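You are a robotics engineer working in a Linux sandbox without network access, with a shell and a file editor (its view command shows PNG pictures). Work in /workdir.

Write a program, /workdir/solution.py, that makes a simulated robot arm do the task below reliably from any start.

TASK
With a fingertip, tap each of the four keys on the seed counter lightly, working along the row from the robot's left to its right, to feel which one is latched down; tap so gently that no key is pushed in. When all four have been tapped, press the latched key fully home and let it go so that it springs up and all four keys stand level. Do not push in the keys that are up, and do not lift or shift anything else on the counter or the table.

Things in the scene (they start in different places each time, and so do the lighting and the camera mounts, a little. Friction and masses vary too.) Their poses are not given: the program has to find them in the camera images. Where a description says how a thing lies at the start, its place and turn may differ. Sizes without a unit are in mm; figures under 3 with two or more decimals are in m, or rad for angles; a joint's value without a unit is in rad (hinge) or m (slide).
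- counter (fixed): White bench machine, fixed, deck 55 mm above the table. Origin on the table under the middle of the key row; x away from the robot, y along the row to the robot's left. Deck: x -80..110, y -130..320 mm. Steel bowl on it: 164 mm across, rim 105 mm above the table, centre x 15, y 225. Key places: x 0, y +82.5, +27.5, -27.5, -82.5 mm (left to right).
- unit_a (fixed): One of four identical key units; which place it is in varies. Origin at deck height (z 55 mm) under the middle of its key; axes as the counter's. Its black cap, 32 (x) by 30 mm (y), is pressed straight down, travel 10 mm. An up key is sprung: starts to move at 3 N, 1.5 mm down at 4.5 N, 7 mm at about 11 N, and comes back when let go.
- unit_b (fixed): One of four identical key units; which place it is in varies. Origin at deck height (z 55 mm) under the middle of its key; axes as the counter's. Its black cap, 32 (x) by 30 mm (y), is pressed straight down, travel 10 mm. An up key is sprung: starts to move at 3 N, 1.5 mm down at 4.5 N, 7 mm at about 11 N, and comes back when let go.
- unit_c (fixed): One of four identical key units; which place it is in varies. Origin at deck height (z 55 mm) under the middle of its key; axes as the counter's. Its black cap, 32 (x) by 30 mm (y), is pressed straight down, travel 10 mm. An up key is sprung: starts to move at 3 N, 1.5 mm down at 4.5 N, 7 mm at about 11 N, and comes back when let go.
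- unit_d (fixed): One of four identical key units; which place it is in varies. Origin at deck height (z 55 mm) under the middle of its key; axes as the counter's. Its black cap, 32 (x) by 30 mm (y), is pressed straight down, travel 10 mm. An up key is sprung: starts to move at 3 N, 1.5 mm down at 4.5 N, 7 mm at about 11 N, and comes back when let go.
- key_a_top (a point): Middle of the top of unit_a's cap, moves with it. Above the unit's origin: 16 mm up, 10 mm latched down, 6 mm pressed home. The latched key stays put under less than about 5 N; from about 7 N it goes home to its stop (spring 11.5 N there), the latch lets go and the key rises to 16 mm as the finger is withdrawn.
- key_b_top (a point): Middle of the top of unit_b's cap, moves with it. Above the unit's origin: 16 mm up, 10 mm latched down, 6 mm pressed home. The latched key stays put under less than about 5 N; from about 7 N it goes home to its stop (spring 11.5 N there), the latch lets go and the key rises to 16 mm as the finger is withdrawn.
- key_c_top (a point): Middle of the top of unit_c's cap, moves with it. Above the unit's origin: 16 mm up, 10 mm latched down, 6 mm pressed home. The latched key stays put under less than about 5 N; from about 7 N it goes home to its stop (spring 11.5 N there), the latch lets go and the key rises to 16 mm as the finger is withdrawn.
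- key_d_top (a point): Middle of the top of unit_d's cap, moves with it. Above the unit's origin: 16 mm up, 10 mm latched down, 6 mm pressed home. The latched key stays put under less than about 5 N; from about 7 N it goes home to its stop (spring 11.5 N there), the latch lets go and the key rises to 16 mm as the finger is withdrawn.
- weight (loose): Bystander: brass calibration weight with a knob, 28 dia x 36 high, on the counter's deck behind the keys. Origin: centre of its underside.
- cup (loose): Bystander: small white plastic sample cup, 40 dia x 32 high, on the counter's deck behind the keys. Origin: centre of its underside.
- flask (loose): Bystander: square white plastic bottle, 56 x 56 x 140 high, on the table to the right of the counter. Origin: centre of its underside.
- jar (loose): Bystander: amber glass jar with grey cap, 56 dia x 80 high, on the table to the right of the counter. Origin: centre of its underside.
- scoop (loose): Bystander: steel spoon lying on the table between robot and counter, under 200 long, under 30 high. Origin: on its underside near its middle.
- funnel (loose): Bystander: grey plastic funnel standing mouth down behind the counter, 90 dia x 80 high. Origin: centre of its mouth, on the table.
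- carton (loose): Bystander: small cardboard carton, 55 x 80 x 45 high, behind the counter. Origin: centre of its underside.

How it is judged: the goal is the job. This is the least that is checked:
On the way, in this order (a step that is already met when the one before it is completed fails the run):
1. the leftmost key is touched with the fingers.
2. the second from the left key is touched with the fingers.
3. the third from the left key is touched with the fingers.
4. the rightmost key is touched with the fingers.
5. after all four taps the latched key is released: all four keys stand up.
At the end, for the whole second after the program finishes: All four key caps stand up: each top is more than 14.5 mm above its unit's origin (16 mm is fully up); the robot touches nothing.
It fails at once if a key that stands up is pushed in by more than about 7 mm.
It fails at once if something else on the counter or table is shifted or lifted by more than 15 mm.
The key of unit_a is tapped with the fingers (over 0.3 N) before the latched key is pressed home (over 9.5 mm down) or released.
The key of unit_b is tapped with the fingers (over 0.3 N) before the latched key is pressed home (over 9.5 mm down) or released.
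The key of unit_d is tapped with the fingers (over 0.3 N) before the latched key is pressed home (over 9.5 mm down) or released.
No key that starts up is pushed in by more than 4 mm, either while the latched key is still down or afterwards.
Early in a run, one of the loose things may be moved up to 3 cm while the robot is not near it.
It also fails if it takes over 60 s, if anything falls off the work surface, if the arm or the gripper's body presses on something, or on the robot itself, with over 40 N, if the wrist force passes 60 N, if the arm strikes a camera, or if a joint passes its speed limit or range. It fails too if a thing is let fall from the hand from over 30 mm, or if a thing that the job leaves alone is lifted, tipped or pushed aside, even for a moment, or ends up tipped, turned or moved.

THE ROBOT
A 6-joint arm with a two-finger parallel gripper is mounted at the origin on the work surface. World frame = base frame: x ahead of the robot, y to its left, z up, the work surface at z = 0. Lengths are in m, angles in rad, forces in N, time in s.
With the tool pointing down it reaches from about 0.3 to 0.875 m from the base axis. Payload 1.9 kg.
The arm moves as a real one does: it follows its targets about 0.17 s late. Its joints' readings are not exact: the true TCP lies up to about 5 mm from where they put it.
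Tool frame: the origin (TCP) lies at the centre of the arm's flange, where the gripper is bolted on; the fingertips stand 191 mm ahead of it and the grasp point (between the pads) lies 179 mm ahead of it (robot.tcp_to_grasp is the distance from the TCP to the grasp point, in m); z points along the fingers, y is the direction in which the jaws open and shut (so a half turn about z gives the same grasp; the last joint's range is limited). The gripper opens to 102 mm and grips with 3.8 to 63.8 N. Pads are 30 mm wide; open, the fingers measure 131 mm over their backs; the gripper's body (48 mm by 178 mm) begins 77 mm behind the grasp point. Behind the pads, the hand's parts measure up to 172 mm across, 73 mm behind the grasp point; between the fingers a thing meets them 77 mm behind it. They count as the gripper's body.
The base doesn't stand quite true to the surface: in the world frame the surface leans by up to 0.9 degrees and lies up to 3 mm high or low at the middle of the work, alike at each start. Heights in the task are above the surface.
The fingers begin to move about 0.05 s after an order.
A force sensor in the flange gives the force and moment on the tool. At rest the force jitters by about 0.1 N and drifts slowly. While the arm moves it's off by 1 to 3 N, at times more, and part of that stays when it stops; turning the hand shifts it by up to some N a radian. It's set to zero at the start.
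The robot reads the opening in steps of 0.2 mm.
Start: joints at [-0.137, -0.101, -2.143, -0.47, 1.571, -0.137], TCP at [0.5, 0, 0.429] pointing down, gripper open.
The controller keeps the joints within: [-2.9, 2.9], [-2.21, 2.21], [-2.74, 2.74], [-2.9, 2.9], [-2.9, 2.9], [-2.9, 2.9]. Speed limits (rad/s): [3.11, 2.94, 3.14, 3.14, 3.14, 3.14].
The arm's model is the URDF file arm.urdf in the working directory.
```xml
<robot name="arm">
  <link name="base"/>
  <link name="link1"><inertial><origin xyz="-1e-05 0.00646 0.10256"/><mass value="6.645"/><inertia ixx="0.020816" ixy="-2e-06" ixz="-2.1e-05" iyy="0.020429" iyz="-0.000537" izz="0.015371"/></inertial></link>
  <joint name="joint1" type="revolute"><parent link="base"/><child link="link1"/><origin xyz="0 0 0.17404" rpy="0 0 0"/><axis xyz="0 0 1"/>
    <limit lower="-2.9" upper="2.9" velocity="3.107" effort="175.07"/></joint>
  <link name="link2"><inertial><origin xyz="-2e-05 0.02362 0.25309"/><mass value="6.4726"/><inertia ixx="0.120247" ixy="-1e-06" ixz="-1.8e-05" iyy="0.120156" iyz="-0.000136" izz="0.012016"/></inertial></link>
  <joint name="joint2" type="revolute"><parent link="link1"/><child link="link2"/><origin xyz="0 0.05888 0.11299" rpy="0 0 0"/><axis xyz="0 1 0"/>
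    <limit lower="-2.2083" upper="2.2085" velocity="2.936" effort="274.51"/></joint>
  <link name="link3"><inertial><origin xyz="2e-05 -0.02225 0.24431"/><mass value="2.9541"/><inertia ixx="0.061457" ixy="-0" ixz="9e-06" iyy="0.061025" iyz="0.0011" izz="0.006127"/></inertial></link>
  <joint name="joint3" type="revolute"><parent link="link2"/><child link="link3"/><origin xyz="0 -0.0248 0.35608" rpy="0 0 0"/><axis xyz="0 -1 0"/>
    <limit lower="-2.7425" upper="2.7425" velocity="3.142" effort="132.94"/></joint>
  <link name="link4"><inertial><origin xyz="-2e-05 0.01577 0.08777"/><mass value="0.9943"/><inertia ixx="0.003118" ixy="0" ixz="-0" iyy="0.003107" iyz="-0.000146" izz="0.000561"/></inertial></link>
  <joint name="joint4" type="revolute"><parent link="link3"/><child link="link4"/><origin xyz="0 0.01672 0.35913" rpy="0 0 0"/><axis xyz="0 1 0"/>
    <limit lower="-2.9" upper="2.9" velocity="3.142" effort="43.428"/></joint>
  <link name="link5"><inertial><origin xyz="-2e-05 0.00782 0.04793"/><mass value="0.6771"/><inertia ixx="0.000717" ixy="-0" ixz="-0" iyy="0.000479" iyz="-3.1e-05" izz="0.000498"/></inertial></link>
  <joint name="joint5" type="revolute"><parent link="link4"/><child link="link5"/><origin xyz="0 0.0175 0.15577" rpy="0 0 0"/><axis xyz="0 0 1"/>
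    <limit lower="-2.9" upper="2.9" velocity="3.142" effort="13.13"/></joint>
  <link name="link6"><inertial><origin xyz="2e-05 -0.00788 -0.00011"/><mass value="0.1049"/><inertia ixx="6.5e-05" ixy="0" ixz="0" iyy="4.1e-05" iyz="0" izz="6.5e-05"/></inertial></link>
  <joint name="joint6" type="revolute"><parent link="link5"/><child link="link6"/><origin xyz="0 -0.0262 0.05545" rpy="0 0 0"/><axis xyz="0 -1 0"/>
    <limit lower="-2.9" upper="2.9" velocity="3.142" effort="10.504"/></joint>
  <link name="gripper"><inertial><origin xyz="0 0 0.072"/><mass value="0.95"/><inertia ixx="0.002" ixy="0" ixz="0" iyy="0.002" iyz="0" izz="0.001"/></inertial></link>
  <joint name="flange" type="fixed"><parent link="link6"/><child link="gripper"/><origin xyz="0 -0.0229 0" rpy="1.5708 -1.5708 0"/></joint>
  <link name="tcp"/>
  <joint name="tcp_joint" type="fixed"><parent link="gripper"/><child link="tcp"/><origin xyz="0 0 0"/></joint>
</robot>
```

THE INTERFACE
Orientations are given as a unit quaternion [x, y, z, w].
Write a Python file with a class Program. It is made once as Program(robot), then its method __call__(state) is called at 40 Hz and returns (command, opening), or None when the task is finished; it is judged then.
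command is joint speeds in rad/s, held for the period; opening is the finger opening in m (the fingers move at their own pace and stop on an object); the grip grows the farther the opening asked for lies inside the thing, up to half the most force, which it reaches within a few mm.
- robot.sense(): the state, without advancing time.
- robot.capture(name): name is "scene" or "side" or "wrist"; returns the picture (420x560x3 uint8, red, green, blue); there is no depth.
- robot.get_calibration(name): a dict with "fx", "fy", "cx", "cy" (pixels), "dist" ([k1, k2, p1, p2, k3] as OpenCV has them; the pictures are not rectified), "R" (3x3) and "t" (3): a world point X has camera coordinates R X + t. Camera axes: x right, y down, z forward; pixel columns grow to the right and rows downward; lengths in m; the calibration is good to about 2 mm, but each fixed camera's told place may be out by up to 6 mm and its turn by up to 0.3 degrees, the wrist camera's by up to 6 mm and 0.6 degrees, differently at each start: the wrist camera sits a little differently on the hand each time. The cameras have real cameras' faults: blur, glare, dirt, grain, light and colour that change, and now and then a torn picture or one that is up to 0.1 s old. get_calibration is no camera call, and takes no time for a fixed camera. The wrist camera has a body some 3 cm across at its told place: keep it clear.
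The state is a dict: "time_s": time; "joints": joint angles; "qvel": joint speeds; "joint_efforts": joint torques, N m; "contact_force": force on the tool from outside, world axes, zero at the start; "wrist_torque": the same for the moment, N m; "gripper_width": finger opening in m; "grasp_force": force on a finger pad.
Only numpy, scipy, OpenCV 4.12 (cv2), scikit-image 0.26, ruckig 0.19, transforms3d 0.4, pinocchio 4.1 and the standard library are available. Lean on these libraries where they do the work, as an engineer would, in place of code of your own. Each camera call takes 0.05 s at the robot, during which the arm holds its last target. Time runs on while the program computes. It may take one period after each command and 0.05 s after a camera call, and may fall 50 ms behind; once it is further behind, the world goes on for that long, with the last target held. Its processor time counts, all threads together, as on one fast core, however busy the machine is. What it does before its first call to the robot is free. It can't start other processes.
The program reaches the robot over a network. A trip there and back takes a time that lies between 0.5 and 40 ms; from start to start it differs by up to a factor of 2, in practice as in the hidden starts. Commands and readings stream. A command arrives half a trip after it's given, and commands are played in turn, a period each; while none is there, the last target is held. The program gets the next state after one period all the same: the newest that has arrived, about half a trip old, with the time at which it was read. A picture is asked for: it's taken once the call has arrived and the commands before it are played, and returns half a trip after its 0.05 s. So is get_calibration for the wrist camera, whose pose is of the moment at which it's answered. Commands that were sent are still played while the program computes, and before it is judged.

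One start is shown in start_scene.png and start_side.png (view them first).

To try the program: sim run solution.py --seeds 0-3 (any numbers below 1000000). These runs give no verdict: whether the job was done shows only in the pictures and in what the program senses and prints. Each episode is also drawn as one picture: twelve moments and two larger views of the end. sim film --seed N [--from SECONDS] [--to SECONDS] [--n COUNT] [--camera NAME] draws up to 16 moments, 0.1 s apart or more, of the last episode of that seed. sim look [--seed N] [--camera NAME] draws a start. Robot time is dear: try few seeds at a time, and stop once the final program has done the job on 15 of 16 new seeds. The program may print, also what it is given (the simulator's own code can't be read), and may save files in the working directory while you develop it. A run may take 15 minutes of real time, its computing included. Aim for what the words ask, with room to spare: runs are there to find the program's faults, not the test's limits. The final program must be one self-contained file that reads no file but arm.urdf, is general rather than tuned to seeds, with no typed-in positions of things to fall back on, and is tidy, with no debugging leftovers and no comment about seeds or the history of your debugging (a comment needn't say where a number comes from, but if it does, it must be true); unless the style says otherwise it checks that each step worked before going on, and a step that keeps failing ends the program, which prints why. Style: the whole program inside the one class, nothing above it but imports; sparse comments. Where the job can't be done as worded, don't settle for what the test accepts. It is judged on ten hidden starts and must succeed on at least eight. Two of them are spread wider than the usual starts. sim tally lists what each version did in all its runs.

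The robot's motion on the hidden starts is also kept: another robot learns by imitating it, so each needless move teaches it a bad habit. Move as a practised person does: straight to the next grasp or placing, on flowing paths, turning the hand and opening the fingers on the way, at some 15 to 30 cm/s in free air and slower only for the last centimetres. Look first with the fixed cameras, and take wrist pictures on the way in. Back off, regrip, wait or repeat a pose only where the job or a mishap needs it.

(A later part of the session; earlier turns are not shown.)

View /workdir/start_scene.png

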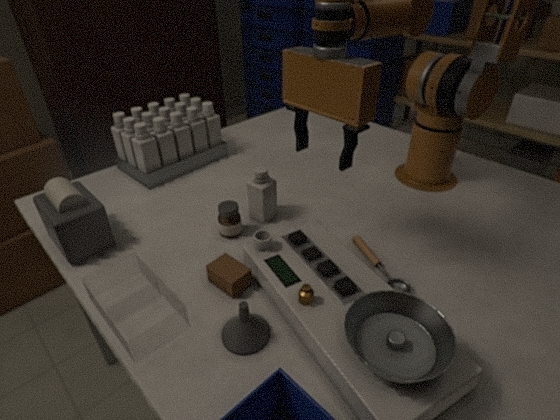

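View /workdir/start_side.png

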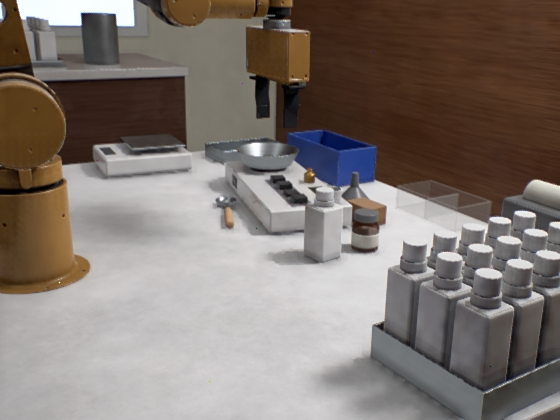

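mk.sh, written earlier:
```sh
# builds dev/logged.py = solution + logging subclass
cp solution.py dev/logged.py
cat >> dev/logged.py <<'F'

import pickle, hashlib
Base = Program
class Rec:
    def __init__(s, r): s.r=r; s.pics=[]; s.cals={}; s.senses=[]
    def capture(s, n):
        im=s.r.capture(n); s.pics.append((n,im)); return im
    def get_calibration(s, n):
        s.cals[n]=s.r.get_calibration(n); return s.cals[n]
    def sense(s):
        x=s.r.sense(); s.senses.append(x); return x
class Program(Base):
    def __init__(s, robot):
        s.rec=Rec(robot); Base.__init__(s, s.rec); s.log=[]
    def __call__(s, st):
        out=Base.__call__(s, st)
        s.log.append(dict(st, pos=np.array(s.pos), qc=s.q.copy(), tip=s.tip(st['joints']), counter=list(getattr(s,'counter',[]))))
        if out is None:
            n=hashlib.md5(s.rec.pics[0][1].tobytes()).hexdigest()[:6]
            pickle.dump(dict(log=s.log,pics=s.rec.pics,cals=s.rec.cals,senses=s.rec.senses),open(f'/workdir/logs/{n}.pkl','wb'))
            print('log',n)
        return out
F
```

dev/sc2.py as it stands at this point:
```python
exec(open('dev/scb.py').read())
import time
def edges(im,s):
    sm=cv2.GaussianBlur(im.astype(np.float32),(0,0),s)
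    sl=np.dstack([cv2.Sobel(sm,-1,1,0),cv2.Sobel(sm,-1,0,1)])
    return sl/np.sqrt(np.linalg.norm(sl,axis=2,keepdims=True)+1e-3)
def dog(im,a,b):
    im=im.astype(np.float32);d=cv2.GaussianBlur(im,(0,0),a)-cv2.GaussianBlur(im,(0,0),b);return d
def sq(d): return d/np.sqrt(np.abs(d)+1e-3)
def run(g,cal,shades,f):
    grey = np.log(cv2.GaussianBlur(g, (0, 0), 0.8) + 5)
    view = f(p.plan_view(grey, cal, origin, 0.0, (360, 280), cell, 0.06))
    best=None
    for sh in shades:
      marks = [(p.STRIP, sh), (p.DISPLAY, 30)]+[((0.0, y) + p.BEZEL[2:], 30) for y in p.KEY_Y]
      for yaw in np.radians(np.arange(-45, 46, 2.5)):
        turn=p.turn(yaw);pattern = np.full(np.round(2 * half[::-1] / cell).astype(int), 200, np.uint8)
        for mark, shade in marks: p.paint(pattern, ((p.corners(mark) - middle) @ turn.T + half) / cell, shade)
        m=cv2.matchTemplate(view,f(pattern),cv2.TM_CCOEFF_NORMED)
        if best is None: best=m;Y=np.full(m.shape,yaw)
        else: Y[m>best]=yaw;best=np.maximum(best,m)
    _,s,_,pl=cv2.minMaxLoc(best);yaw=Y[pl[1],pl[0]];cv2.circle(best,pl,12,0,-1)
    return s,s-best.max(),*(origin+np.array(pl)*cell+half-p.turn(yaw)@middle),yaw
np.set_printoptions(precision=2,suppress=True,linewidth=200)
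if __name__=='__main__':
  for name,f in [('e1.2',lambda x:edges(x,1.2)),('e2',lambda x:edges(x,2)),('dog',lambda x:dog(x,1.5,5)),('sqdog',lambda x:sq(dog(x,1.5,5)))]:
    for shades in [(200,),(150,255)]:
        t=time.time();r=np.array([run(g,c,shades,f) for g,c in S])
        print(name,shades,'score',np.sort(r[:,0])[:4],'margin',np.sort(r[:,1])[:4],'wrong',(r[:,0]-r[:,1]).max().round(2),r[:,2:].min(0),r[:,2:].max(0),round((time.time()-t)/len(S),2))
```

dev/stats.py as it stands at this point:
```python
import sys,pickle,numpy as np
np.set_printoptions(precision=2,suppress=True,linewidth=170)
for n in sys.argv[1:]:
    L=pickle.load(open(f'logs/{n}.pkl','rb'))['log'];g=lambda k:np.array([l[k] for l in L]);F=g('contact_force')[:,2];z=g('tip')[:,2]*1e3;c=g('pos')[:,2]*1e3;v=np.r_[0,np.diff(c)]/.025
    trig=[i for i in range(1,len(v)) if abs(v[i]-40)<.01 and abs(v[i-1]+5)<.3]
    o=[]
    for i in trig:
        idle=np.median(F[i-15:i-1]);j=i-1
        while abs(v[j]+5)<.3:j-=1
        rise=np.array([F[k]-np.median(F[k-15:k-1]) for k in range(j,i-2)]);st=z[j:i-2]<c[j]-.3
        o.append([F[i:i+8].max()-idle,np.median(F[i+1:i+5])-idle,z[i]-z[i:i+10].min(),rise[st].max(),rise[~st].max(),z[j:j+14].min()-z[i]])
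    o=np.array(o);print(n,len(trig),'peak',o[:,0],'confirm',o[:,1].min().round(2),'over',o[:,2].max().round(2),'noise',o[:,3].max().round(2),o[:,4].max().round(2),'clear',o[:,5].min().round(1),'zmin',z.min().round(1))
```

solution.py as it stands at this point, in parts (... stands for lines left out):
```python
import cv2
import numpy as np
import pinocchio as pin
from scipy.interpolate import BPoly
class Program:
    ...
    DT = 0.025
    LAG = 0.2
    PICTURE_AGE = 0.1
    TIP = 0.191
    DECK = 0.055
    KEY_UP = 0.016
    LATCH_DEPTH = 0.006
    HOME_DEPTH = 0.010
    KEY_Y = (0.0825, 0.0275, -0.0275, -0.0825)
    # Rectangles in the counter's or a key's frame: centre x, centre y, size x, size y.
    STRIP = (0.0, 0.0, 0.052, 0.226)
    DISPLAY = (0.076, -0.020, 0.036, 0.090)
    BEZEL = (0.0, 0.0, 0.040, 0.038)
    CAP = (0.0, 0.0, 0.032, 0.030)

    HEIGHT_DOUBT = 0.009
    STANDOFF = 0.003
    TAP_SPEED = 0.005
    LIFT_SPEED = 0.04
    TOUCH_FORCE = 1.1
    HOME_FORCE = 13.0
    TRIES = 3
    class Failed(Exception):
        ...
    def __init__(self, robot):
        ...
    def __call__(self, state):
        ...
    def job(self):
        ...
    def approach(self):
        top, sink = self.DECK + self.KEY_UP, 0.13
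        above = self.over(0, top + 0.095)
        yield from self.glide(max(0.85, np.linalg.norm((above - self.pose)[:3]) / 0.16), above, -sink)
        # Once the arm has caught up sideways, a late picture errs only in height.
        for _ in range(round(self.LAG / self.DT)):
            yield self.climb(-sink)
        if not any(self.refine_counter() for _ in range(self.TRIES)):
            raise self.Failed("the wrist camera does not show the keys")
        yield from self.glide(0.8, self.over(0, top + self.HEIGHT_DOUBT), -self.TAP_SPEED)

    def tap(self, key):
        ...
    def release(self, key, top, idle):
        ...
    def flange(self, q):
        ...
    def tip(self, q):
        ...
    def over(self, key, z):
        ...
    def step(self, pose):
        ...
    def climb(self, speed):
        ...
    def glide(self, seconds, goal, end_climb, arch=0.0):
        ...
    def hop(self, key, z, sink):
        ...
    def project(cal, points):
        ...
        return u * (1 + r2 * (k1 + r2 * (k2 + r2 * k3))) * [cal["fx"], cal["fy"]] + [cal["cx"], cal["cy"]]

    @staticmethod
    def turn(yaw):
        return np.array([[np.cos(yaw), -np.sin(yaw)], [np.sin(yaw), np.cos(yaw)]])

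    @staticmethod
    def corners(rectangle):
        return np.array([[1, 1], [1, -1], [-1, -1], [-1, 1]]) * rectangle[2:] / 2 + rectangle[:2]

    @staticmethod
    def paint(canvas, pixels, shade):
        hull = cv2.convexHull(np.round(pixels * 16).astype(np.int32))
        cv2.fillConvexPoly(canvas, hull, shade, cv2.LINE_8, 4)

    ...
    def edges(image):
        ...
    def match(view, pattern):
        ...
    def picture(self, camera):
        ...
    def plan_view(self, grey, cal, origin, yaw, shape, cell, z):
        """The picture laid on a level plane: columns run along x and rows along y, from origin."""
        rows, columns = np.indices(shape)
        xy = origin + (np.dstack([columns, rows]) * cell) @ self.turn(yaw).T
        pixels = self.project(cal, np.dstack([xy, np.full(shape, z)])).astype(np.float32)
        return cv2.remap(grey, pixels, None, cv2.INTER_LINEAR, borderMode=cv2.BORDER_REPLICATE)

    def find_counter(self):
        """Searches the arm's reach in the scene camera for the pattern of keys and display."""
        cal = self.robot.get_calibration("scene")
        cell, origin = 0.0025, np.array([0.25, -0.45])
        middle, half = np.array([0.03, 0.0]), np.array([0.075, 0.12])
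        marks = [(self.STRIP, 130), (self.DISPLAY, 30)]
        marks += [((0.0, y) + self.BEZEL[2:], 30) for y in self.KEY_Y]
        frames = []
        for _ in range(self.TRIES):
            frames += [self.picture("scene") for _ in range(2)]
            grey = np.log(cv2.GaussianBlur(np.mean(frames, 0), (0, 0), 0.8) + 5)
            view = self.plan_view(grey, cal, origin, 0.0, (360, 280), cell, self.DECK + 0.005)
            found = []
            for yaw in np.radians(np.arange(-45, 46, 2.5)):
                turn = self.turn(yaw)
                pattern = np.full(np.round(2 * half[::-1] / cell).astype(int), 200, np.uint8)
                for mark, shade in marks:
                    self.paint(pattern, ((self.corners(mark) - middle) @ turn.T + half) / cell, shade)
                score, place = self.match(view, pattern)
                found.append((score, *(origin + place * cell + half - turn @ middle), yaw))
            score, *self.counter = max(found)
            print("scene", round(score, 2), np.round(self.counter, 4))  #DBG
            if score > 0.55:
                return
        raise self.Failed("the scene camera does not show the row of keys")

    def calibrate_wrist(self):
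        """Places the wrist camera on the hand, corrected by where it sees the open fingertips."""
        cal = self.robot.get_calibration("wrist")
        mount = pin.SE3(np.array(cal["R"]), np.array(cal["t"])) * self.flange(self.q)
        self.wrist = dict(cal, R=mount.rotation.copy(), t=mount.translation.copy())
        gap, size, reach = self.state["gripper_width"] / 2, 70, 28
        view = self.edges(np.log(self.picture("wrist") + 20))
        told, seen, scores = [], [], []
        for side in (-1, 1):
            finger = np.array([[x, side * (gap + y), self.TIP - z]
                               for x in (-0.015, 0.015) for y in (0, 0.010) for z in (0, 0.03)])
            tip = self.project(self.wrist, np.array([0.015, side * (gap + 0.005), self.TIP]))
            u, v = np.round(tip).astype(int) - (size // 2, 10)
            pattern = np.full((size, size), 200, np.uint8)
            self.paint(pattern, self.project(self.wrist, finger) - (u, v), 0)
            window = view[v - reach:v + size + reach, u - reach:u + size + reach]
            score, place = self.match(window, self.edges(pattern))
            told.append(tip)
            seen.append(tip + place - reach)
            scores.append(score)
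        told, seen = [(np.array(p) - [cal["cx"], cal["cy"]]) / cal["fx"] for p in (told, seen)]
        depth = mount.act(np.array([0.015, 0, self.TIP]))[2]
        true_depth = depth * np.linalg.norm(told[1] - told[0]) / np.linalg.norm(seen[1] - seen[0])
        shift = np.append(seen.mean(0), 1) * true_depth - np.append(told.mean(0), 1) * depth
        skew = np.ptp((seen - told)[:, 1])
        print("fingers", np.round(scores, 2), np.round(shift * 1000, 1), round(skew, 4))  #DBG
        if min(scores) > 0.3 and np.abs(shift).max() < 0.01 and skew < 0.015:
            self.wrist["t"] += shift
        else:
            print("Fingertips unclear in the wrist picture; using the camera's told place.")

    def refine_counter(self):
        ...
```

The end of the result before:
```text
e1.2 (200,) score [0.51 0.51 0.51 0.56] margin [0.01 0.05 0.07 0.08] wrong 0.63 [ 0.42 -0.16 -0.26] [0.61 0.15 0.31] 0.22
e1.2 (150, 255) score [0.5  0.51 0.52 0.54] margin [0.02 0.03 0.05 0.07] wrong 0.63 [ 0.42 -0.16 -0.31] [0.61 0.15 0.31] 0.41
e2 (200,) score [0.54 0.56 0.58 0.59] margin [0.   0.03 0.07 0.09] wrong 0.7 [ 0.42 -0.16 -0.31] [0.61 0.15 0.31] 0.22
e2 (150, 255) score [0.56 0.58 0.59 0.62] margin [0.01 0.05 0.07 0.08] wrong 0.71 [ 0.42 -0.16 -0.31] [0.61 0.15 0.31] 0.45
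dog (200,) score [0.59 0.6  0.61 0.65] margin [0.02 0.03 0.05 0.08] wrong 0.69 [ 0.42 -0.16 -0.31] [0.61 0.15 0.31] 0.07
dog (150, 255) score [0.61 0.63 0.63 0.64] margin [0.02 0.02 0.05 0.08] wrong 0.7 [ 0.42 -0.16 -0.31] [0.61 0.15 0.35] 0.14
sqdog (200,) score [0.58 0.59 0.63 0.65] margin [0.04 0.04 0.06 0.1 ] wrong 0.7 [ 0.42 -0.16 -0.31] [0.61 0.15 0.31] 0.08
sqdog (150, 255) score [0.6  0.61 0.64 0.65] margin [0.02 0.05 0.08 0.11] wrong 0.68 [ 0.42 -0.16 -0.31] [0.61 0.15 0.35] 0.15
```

```bash
cd /workdir; cat > dev/sc3.py <<'E'
exec(open('dev/sc2.py').read().split("if __name__")[0])
def run(g,cal,f,wd,pad,floor=None):
    grey = np.log(cv2.GaussianBlur(g, (0, 0), 0.8) + 5)
    n=(320,240);best=None;z=0.06
    view = f(p.plan_view(grey, cal, origin, 0.0, (360,280), cell, z))
    for yaw in np.radians(np.arange(-40, 41, 2.5)):
        turn=p.turn(yaw);tot=0;parts=[]
        for rect,places in ((p.BEZEL,[(0,y) for y in p.KEY_Y]),(p.DISPLAY,[p.DISPLAY[:2]])):
            c=(p.corners(rect)-rect[:2])@turn.T/cell;h=np.ceil(np.abs(c).max(0)).astype(int)+pad
            pat=np.full(2*h[::-1]+1,200,np.uint8);p.paint(pat,c+h,0)
            m=cv2.matchTemplate(view,f(pat),cv2.TM_CCOEFF_NORMED)
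            for pl in places:
                s=h-turn@pl/cell
                parts.append(cv2.warpAffine(m,np.c_[np.eye(2),s],(280,360)))
        parts=np.array(parts)
        m=(parts[:4].sum(0)+wd*parts[4])/(4+wd) if floor is None else (1-floor)*parts.mean(0)+floor*parts.min(0)
        if best is None: best=m;Y=np.full(m.shape,yaw)
        else: Y[m>best]=yaw;best=np.maximum(best,m)
    _,s,_,pl=cv2.minMaxLoc(best);yaw=Y[pl[1],pl[0]];cv2.circle(best,pl,12,0,-1)
    return s,s-best.max(),*(origin+np.array(pl)*cell),yaw
if __name__=='__main__':
  ref=None
  for name,f in [('raw',lambda x:x.astype(np.float32)),('e1.5',lambda x:edges(x,1.5)),('dog',lambda x:dog(x,1.2,5))]:
    for wd,fl in ((2,None),(1,.5)):
        t=time.time();r=np.array([run(g,c,f,wd,4,fl) for g,c in S]);ref=r if ref is None else ref
        print(name,wd,fl,'score',np.sort(r[:,0])[:4],'margin',np.sort(r[:,1])[:4],np.argsort(r[:,1])[:3],'wrong',(r[:,0]-r[:,1]).max().round(2),np.abs(r-ref)[:,2:].max(0),round((time.time()-t)/len(S),2))
E
python3 dev/sc3.py
```

```text
raw 2 None score [0.58 0.58 0.65 0.66] margin [0.  0.1 0.1 0.1] [23 41 13] wrong 0.69 [0. 0. 0.] 0.16
raw 1 0.5 score [0.52 0.54 0.55 0.55] margin [0.01 0.03 0.05 0.11] [23 68  0] wrong 0.59 [0.   0.   0.04] 0.16
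e1.5 2 None score [0.53 0.56 0.57 0.6 ] margin [0.02 0.06 0.06 0.08] [13 41 71] wrong 0.7 [0.   0.05 0.04] 0.77
e1.5 1 0.5 score [0.44 0.49 0.49 0.53] margin [0.03 0.04 0.05 0.05] [13  0 65] wrong 0.64 [0.   0.05 0.04] 0.8
dog 2 None score [0.61 0.61 0.63 0.65] margin [0.01 0.05 0.09 0.11] [23 13 41] wrong 0.69 [0.   0.   0.04] 0.17
dog 1 0.5 score [0.57 0.58 0.58 0.58] margin [0.05 0.06 0.09 0.11] [23 13  0] wrong 0.59 [0.   0.   0.04] 0.17
```

```bash
cd /workdir; cat > dev/sc4.py <<'E'
exec(open('dev/sc2.py').read().split("if __name__")[0])
def run(g,cal,f,w,zk,pad=4):
    grey = np.log(cv2.GaussianBlur(g, (0, 0), 0.8) + 5)
    best=None
    pv=lambda z:p.plan_view(grey, cal, origin, 0.0, (360,280), cell, z)
    vk,vd=f(pv(zk)),f(pv(.055))
    e=edges(pv(.105),1.2);gx,gy=e[...,0],e[...,1];mag=np.hypot(gx,gy)+1e-6
    ori=np.dstack([(gx*gx-gy*gy)/mag,2*gx*gy/mag])
    h=38;yy,xx=np.mgrid[-h:h+1,-h:h+1];rr=np.hypot(xx,yy)+1e-6;ring=np.exp(-.5*((rr-.082/cell)/1.5)**2)
    pat=np.dstack([ring*(xx*xx-yy*yy)/rr**2,ring*2*xx*yy/rr**2]).astype(np.float32)
    bowl=cv2.matchTemplate(cv2.copyMakeBorder(ori,h,h,h,h,0),pat,cv2.TM_CCORR_NORMED);bowl=cv2.dilate(bowl,np.ones((5,5)))
    for yaw in np.radians(np.arange(-40, 41, 2.5)):
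        turn=p.turn(yaw);tot=0;parts=[]
        for view,rect,places in ((vk,p.BEZEL,[(0,y) for y in p.KEY_Y]),(vd,p.DISPLAY,[p.DISPLAY[:2]])):
            c=(p.corners(rect)-rect[:2])@turn.T/cell;h=np.ceil(np.abs(c).max(0)).astype(int)+pad
            pat=np.full(2*h[::-1]+1,200,np.uint8);p.paint(pat,c+h,0)
            m=cv2.matchTemplate(view,f(pat),cv2.TM_CCOEFF_NORMED)
            for pl in places:
                parts.append(cv2.warpAffine(m,np.c_[np.eye(2),h-turn@pl/cell],(280,360)))
        parts.append(cv2.warpAffine(bowl,np.c_[np.eye(2),-turn@[.015,.225]/cell],(280,360)))
        parts=np.array(parts);W=np.array([1,1,1,1,*w],np.float32)
        m=np.tensordot(W/W.sum(),parts,1)
        if best is None or m.max()>best.max(): keep=parts.reshape(6,-1)[:,m.argmax()]
        if best is None: best=m;Y=np.full(m.shape,yaw)
        else: Y[m>best]=yaw;best=np.maximum(best,m)
    _,s,_,pl=cv2.minMaxLoc(best);yaw=Y[pl[1],pl[0]];cv2.circle(best,pl,12,0,-1)
    return s,s-best.max(),*(origin+np.array(pl)*cell),yaw,*keep
if __name__=='__main__':
  ref=None
  for name,f in [('raw',lambda x:x.astype(np.float32)),('dog',lambda x:dog(x,1.2,5))]:
    for w,zk in (((2,0),.062),((2,3),.062),((2,3),.059)):
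        t=time.time();r=np.array([run(g,c,f,w,zk) for g,c in S]);ref=r if ref is None else ref
        print(name,w,zk,'score',np.sort(r[:,0])[:4],'margin',np.sort(r[:,1])[:4],np.argsort(r[:,1])[:3],'wrong',(r[:,0]-r[:,1]).max().round(2),np.abs(r-ref)[:,2:5].max(0),round((time.time()-t)/len(S),2))
    print(r[[0,13,23,41,40,65]],r[:,5:].min(0))
E
python3 dev/sc4.py
```

```text
raw (2, 0) 0.062 score [0.52 0.53 0.57 0.61] margin [0.01 0.08 0.08 0.1 ] [23 41 13] wrong 0.66 [0. 0. 0.] 0.21
raw (2, 3) 0.062 score [0.45 0.47 0.5  0.51] margin [0.11 0.12 0.15 0.16] [41 23 68] wrong 0.52 [0.   0.05 0.09] 0.22
raw (2, 3) 0.059 score [0.48 0.5  0.54 0.54] margin [0.13 0.15 0.16 0.16] [23 41  0] wrong 0.53 [0.   0.06 0.04] 0.22
[[ 0.6   0.16  0.47 -0.04 -0.26  0.42  0.73  0.73  0.74  0.78  0.42]
 [ 0.55  0.2   0.54  0.03  0.    0.71  0.68  0.68  0.52  0.59  0.4 ]
 [ 0.5   0.13  0.56  0.01  0.04  0.76  0.74  0.68  0.49  0.37  0.38]
 [ 0.48  0.15  0.48 -0.09  0.13  0.63  0.67  0.6   0.6   0.44  0.32]
 [ 0.59  0.24  0.47  0.09 -0.09  0.67  0.73  0.72  0.7   0.64  0.39]
 [ 0.58  0.23  0.6   0.04  0.17  0.53  0.75  0.74  0.82  0.7   0.32]] [0.42 0.6  0.59 0.49 0.37 0.27]
dog (2, 0) 0.062 score [0.52 0.53 0.56 0.56] margin [0.01 0.03 0.04 0.1 ] [23 13 41] wrong 0.67 [0.   0.05 0.09] 0.23
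dog (2, 3) 0.062 score [0.45 0.47 0.49 0.5 ] margin [0.11 0.12 0.13 0.15] [41 25 23] wrong 0.51 [0.   0.05 0.09] 0.22
dog (2, 3) 0.059 score [0.49 0.52 0.53 0.53] margin [0.14 0.15 0.15 0.16] [23 41  0] wrong 0.52 [0.   0.06 0.09] 0.21
[[ 0.59  0.15  0.47 -0.04 -0.26  0.5   0.7   0.68  0.68  0.76  0.42]
 [ 0.53  0.17  0.54  0.03  0.    0.67  0.64  0.65  0.49  0.57  0.4 ]
 [ 0.53  0.14  0.56  0.01  0.04  0.75  0.74  0.7   0.49  0.48  0.38]
 [ 0.49  0.15  0.48 -0.09  0.17  0.6   0.68  0.65  0.69  0.42  0.3 ]
 [ 0.61  0.2   0.47  0.09 -0.09  0.68  0.74  0.72  0.65  0.76  0.39]
 [ 0.58  0.2   0.6   0.04  0.17  0.57  0.75  0.75  0.8   0.7   0.32]] [0.43 0.61 0.54 0.49 0.42 0.27]
```

```bash
cd /workdir; python3 - <<'E'
s=open('solution.py').read()
def rep(a,b):
    global s
    assert s.count(a)==1,a
    s=s.replace(a,b)
a=s.index("    def find_counter");b=s.index("    def calibrate_wrist")
s=s[:a]+'''    def find_counter(self):
        """Searches the arm's reach in the scene camera for the keys, the display and the bowl."""
        cal = self.robot.get_calibration("scene")
        cell, origin, shape = 0.0025, np.array([0.25, -0.45]), (360, 280)
        yaws = np.radians(np.arange(-40, 41, 2.5))
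        frames = []
        for _ in range(self.TRIES):
            frames += [self.picture("scene") for _ in range(2)]
            grey = np.log(cv2.GaussianBlur(np.mean(frames, 0), (0, 0), 0.8) + 5)
            deck, keys, rim = (self.plan_view(grey, cal, origin, 0.0, shape, cell, z)
                               for z in (self.DECK, self.DECK + 0.004, self.BOWL_RIM))
            bowl = self.circle_scores(rim, self.BOWL_RADIUS / cell)
            scores = []
            # Each part is scored alone, as glare changes their contrast unevenly.
            for yaw in yaws:
                key = self.dark_patch_scores(keys, np.divide(self.BEZEL, cell), yaw)
                display = self.dark_patch_scores(deck, np.divide(self.DISPLAY, cell), yaw)
                parts = [(key, (0.0, y), 1 / 9) for y in self.KEY_Y]
                parts += [(display, self.DISPLAY_PLACE, 2 / 9), (bowl, self.BOWL_PLACE, 3 / 9)]
                scores.append(sum(
                    weight * cv2.warpAffine(part, np.c_[np.eye(2), -self.turn(yaw) @ place / cell], shape[::-1])
                    for part, place, weight in parts))
            best = np.max(scores, 0)
            _, score, _, (column, row) = cv2.minMaxLoc(best)
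            rival = cv2.circle(best, (column, row), 12, 0, -1).max()
            self.dbg = score, score - rival  #DBG
            if score > 0.38 and score > rival + 0.04:
                yaw = yaws[np.argmax([layer[row, column] for layer in scores])]
                self.counter = [*(origin + np.array([column, row]) * cell), yaw]
                return
        raise self.Failed("the scene camera does not show the counter clearly")

    def dark_patch_scores(self, view, size, yaw):
        outline = self.corners(size) @ self.turn(yaw).T
        w, h = (int(np.ceil(v)) + 4 for v in outline.max(0))
        pattern = np.full((2 * h + 1, 2 * w + 1), 200, np.uint8)
        self.paint(pattern, outline + (w, h), 0)
        padded = cv2.copyMakeBorder(view, h, h, w, w, cv2.BORDER_REPLICATE)
        return cv2.matchTemplate(padded, pattern.astype(np.float32), cv2.TM_CCOEFF_NORMED)

    def circle_scores(self, view, radius):
        def unsigned(slope):
            doubled = np.abs(slope) * np.exp(2j * np.angle(slope))
            return np.dstack([doubled.real, doubled.imag]).astype(np.float32)

        h = round(radius) + 5
        rows, columns = np.mgrid[-h:h + 1, -h:h + 1]
        spoke = columns + 1j * rows
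        ring = np.exp(1j * np.angle(spoke) - 0.5 * ((np.abs(spoke) - radius) / 1.5) ** 2)
        padded = cv2.copyMakeBorder(unsigned(self.edges(view) @ [1, 1j]), h, h, h, h, cv2.BORDER_CONSTANT)
        return cv2.dilate(cv2.matchTemplate(padded, unsigned(ring), cv2.TM_CCORR_NORMED), np.ones((5, 5)))

'''+s[b:]
a=s.index("    # Rectangles in");b=s.index("    HEIGHT_DOUBT =")
s=s[:a]+'''    # Sizes and places as (x, y) in the counter's frame.
    CAP = (0.032, 0.030)
    BEZEL = (0.040, 0.038)
    DISPLAY, DISPLAY_PLACE = (0.036, 0.090), (0.076, -0.020)
    BOWL_PLACE, BOWL_RADIUS, BOWL_RIM = (0.015, 0.225), 0.082, 0.105

'''+s[b:]
rep('''    def corners(rectangle):
        return np.array([[1, 1], [1, -1], [-1, -1], [-1, 1]]) * rectangle[2:] / 2 + rectangle[:2]
''','''    def corners(size):
        return np.array([[1, 1], [1, -1], [-1, -1], [-1, 1]]) * size / 2
''')
rep('''        above = self.over(0, top + 0.095)
''','''        # A little short of the key, so that the fingers do not hide it from the wrist camera.
        above = self.over(0, top + 0.1) - [0.01, 0, 0, 0]
''')
open('solution.py','w').write(s)
E
for s in $(seq 160 219); do f=$(sim look --seed $s --camera scene | awk '{print $2}'); mv $f looks/$s.png; done
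cat > dev/sc5.py <<'E'
exec(open('dev/scb.py').read())
import time
class R:
    def get_calibration(s,n): return s.c
    def capture(s,n): return np.dstack([s.g]*3).astype(np.uint8)
p.robot=r=R();T=[];o=[];t=time.time()
for i,(g,c) in enumerate(S):
    r.g,r.c=g,c
    try:p.find_counter()
    except Exception as e: print(i,e)
    o.append([*p.dbg,*p.counter]);x,y,yaw=p.counter
    v=p.plan_view(cv2.GaussianBlur(g,(0,0),.7),c,np.array([x,y])+p.turn(yaw)@[-.06,-.16],yaw,(180,85),.002,.06);v=cv2.cvtColor(np.uint8(np.clip(v*190/np.percentile(v,85),0,255)),cv2.COLOR_GRAY2BGR)
    for k in p.KEY_Y: cv2.circle(v,(30,int((k+.16)/.002)),2,(0,0,255),-1)
    T.append(v)
o=np.array(o);print(len(o),np.sort(o[:,0])[:5],np.sort(o[:,1])[:5],o[:,2:].min(0),o[:,2:].max(0),(time.time()-t)/len(S))
cv2.imwrite('m.png',np.vstack([np.hstack(T[i:i+22]) for i in range(0,132,22)]))
print([(i+88,o[i].round(2).tolist()) for i in np.argsort(o[:,1])[:6]])
for k in (2,3,4): print(np.argsort(o[:,k])[[0,1,-2,-1]]+88)
E
python3 dev/sc5.py
```

View /workdir/m.png

```text
132 [0.48 0.5  0.53 0.53 0.53] [0.13 0.15 0.16 0.16 0.16] [ 0.42 -0.17 -0.31] [0.61 0.18 0.31] 0.19302266294305975
[(np.int64(111), [0.5, 0.13, 0.56, 0.01, 0.04]), (np.int64(129), [0.48, 0.15, 0.48, -0.09, 0.13]), (np.int64(185), [0.53, 0.16, 0.46, 0.03, -0.09]), (np.int64(88), [0.6, 0.16, 0.47, -0.04, -0.26]), (np.int64(156), [0.54, 0.16, 0.44, -0.16, -0.31]), (np.int64(117), [0.6, 0.17, 0.6, -0.06, -0.09])]
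[132 143 198 187]
[168 156 210 172]
[112 156 142 135]
```

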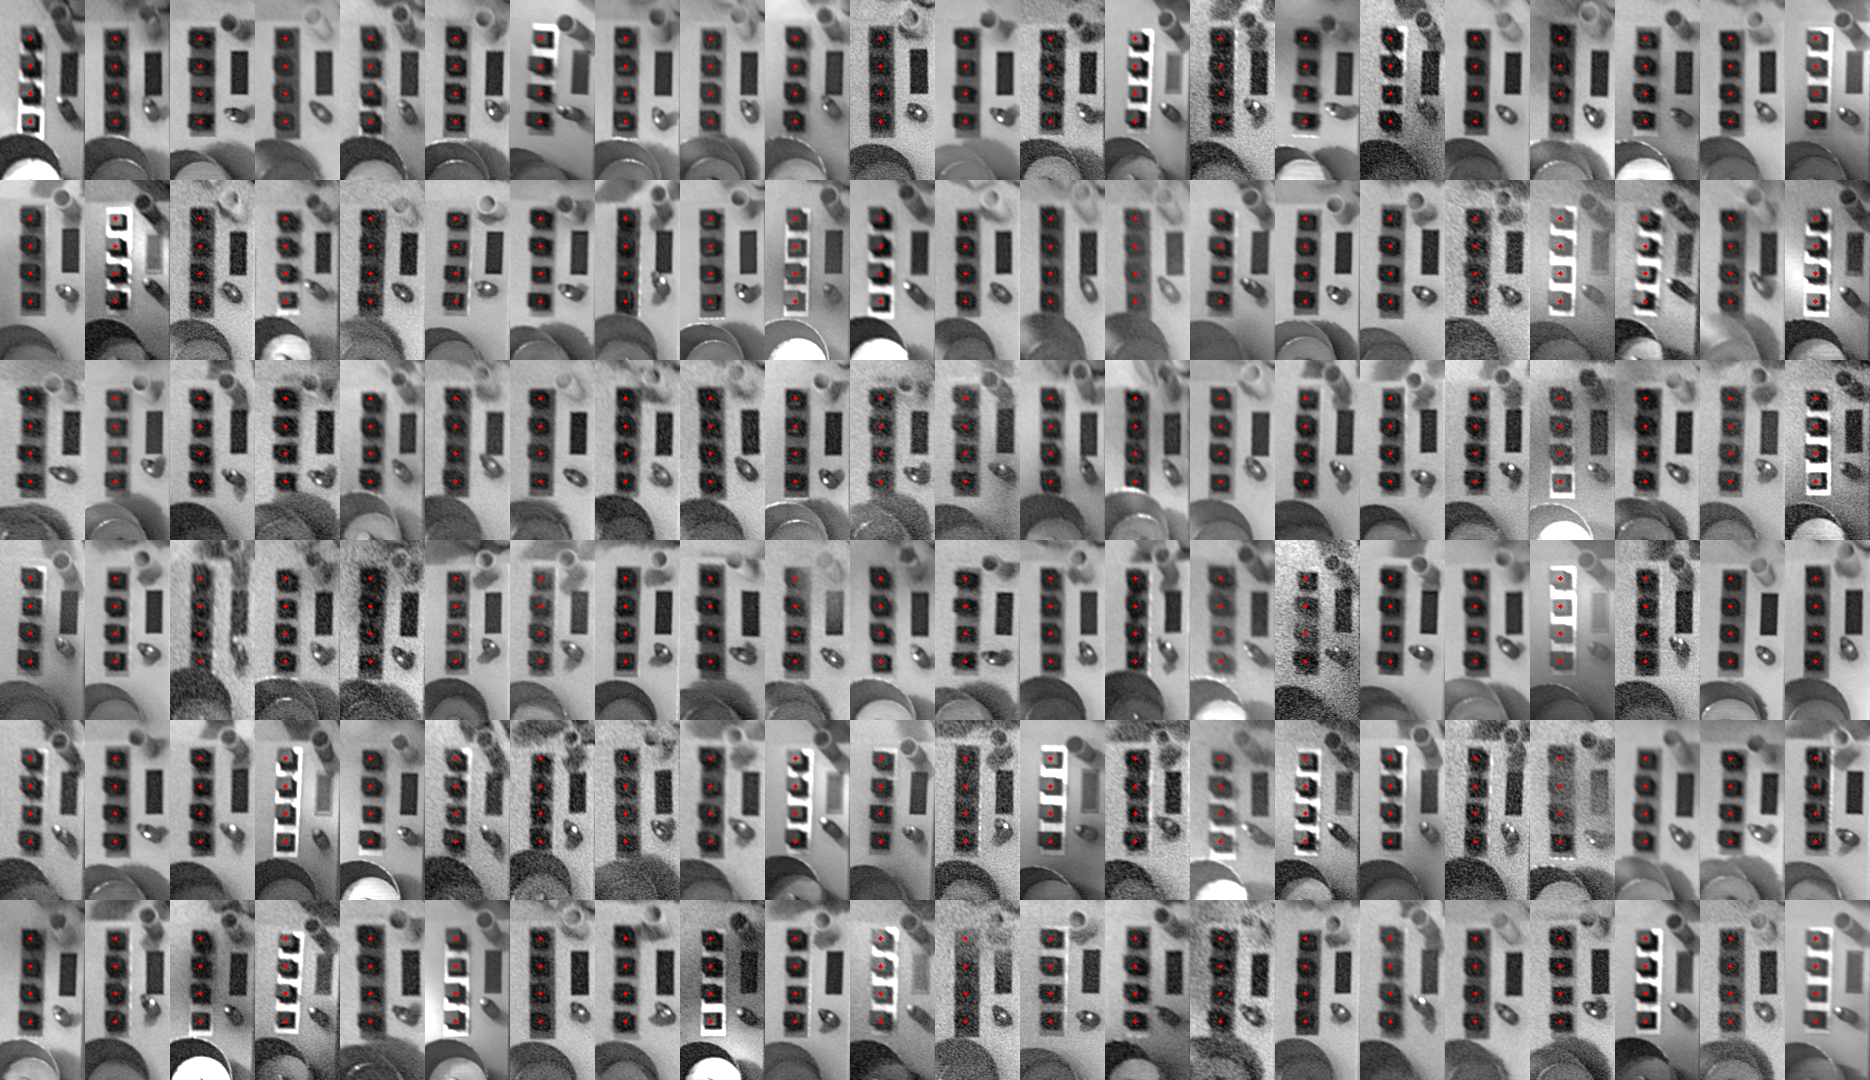

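```bash
cd /workdir; sh dev/mk.sh; rm out.txt; for s in 111 128 156 172 187 135; do sim run dev/logged.py --seeds $s >> out.txt; done; grep -v '^1 run' out.txt; N=$(grep ' log ' out.txt | awk '{print $2}'); python3 dev/stats.py $N; python3 - $N <<'E'
import sys,pickle,cv2,numpy as np,re
F=re.findall(r'picture: (\S+)',open('out.txt').read())
a=[np.hstack([pickle.load(open(f'logs/{n}.pkl','rb'))['pics'][-1][1][...,::-1],cv2.resize(cv2.imread(f)[675:,:600],(560,420))]) for n,f in zip(sys.argv[1:],F)]
cv2.imwrite('m.png',np.vstack([np.hstack(a[i:i+2]) for i in (0,2,4)]))
E
```

View /workdir/m.png

```text
seed 111: ran (15.42 s, 0.18 s of it while the program computed)
  peaks (forces smoothed over 0.04 s; joint_speed as a share of its limit): {'wrist_N': 19.87, 'joint_speed': 0.16}
  printed:
    fingers [0.59 0.52] [ 0.5  3.7 -1.6] 0.0019
     key 0.75 [ 4. -2.]
     key 0.74 [ 4. -3.]
     key 0.68 [ 6. -4.]
    wrist [ 0.5662 -0.0067  0.0615] 1.018 (0, 1, 2)
    Key tops, left to right (mm): [69.5 69.7 70.  64.3]
    Key 4 from the left was latched; it has sprung up.
    log 35fff7
seed 111 drawn, picture: /workdir/pics/film_25_111.png
seed 128: ran (16.85 s, 0.21 s of it while the program computed)
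  peaks (forces smoothed over 0.04 s; joint_speed as a share of its limit): {'wrist_N': 19.36, 'joint_speed': 0.19}
  printed:
    fingers [0.55 0.52] [ 2.7 -2.2 -3.1] 0.0038
     key 0.79 [-1. -5.]
     key 0.83 [-2. -6.]
     key 0.76 [-2. -7.]
    wrist [ 0.4864  0.0826 -0.0526] 1.018 (0, 1, 2)
    Key tops, left to right (mm): [68.8 63.1 69.2 69.4]
    Key 2 from the left was latched; it has sprung up.
    log 53b95a
seed 128 drawn, picture: /workdir/pics/film_26_128.png
seed 156: ran (15.45 s, 0.21 s of it while the program computed)
  peaks (forces smoothed over 0.04 s; joint_speed as a share of its limit): {'wrist_N': 19.67, 'joint_speed': 0.16}
  printed:
    fingers [0.73 0.56] [0.8 4.4 0.5] 0.0075
     key 0.8 [-3.  6.]
     key 0.79 [-4.  6.]
     key 0.74 [-4.  6.]
    wrist [ 0.465  -0.1708 -0.2273] 1.0 (0, 1, 2)
    Key tops, left to right (mm): [63.9 70.  70.2 70.4]
    Key 1 from the left was latched; it has sprung up.
    log 31711d
seed 156 drawn, picture: /workdir/pics/film_27_156.png
seed 172: ran (17.16 s, 0.2 s of it while the program computed)
  peaks (forces smoothed over 0.04 s; joint_speed as a share of its limit): {'wrist_N': 19.79, 'joint_speed': 0.21}
  printed:
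    fingers [0.48 0.67] [-1.9  1.4  1.6] 0.0
     key 0.78 [1. 2.]
     key 0.79 [1. 2.]
     key 0.67 [0. 3.]
    wrist [ 0.4626  0.1744 -0.0964] 0.991 (0, 1, 2)
    Key tops, left to right (mm): [68.3 68.5 62.8 68.9]
    Key 3 from the left was latched; it has sprung up.
    log 62de2d
seed 172 drawn, picture: /workdir/pics/film_28_172.png
seed 187: ran (15.87 s, 0.18 s of it while the program computed)
  peaks (forces smoothed over 0.04 s; joint_speed as a share of its limit): {'wrist_N': 20.31, 'joint_speed': 0.19}
  printed:
    fingers [0.66 0.64] [ 3.7  1.  -5.2] 0.0038
     key 0.77 [-4. -2.]
     key 0.75 [-7. -3.]
     key 0.69 [-4. -5.]
    wrist [ 0.5974  0.0809 -0.1309] 1.027 (0, 2)
    Key tops, left to right (mm): [69.5 69.6 69.8 64.1]
    Key 4 from the left was latched; it has sprung up.
    log 940dab
seed 187 drawn, picture: /workdir/pics/film_29_187.png
seed 135: ran (15.36 s, 0.17 s of it while the program computed)
  peaks (forces smoothed over 0.04 s; joint_speed as a share of its limit): {'wrist_N': 20.14, 'joint_speed': 0.14}
  printed:
    fingers [0.67 0.47] [-2.4  1.9  3.3] 0.0038
     key 0.71 [-3. -2.]
     key 0.82 [-2. -1.]
     key 0.78 [ 0. -2.]
    wrist [ 0.5495 -0.0518  0.2454] 1.0 (0, 1, 2)
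    Key tops, left to right (mm): [63.6 69.8 70.1 70.4]
    Key 1 from the left was latched; it has sprung up.
    log d3aa27
seed 135 drawn, picture: /workdir/pics/film_30_135.png
35fff7 4 peak [2.95 2.72 3.04 4.86] confirm 2.47 over 0.3 noise 0.52 0.43 clear 2.4 zmin 60.4
53b95a 4 peak [2.45 4.7  2.75 2.68] confirm 2.42 over 0.33 noise 0.52 0.49 clear 2.1 zmin 59.1
31711d 4 peak [4.53 2.67 2.84 2.67] confirm 2.43 over 0.34 noise 0.74 0.47 clear 2.2 zmin 60.0
62de2d 4 peak [2.69 2.54 4.92 2.65] confirm 2.4 over 0.32 noise 0.4 0.44 clear 2.2 zmin 58.8
940dab 4 peak [2.61 2.76 2.58 4.93] confirm 2.42 over 0.3 noise 0.48 0.51 clear 2.6 zmin 60.1
d3aa27 4 peak [4.83 2.78 2.53 2.85] confirm 2.49 over 0.31 noise 0.56 0.59 clear 1.8 zmin 59.7
```

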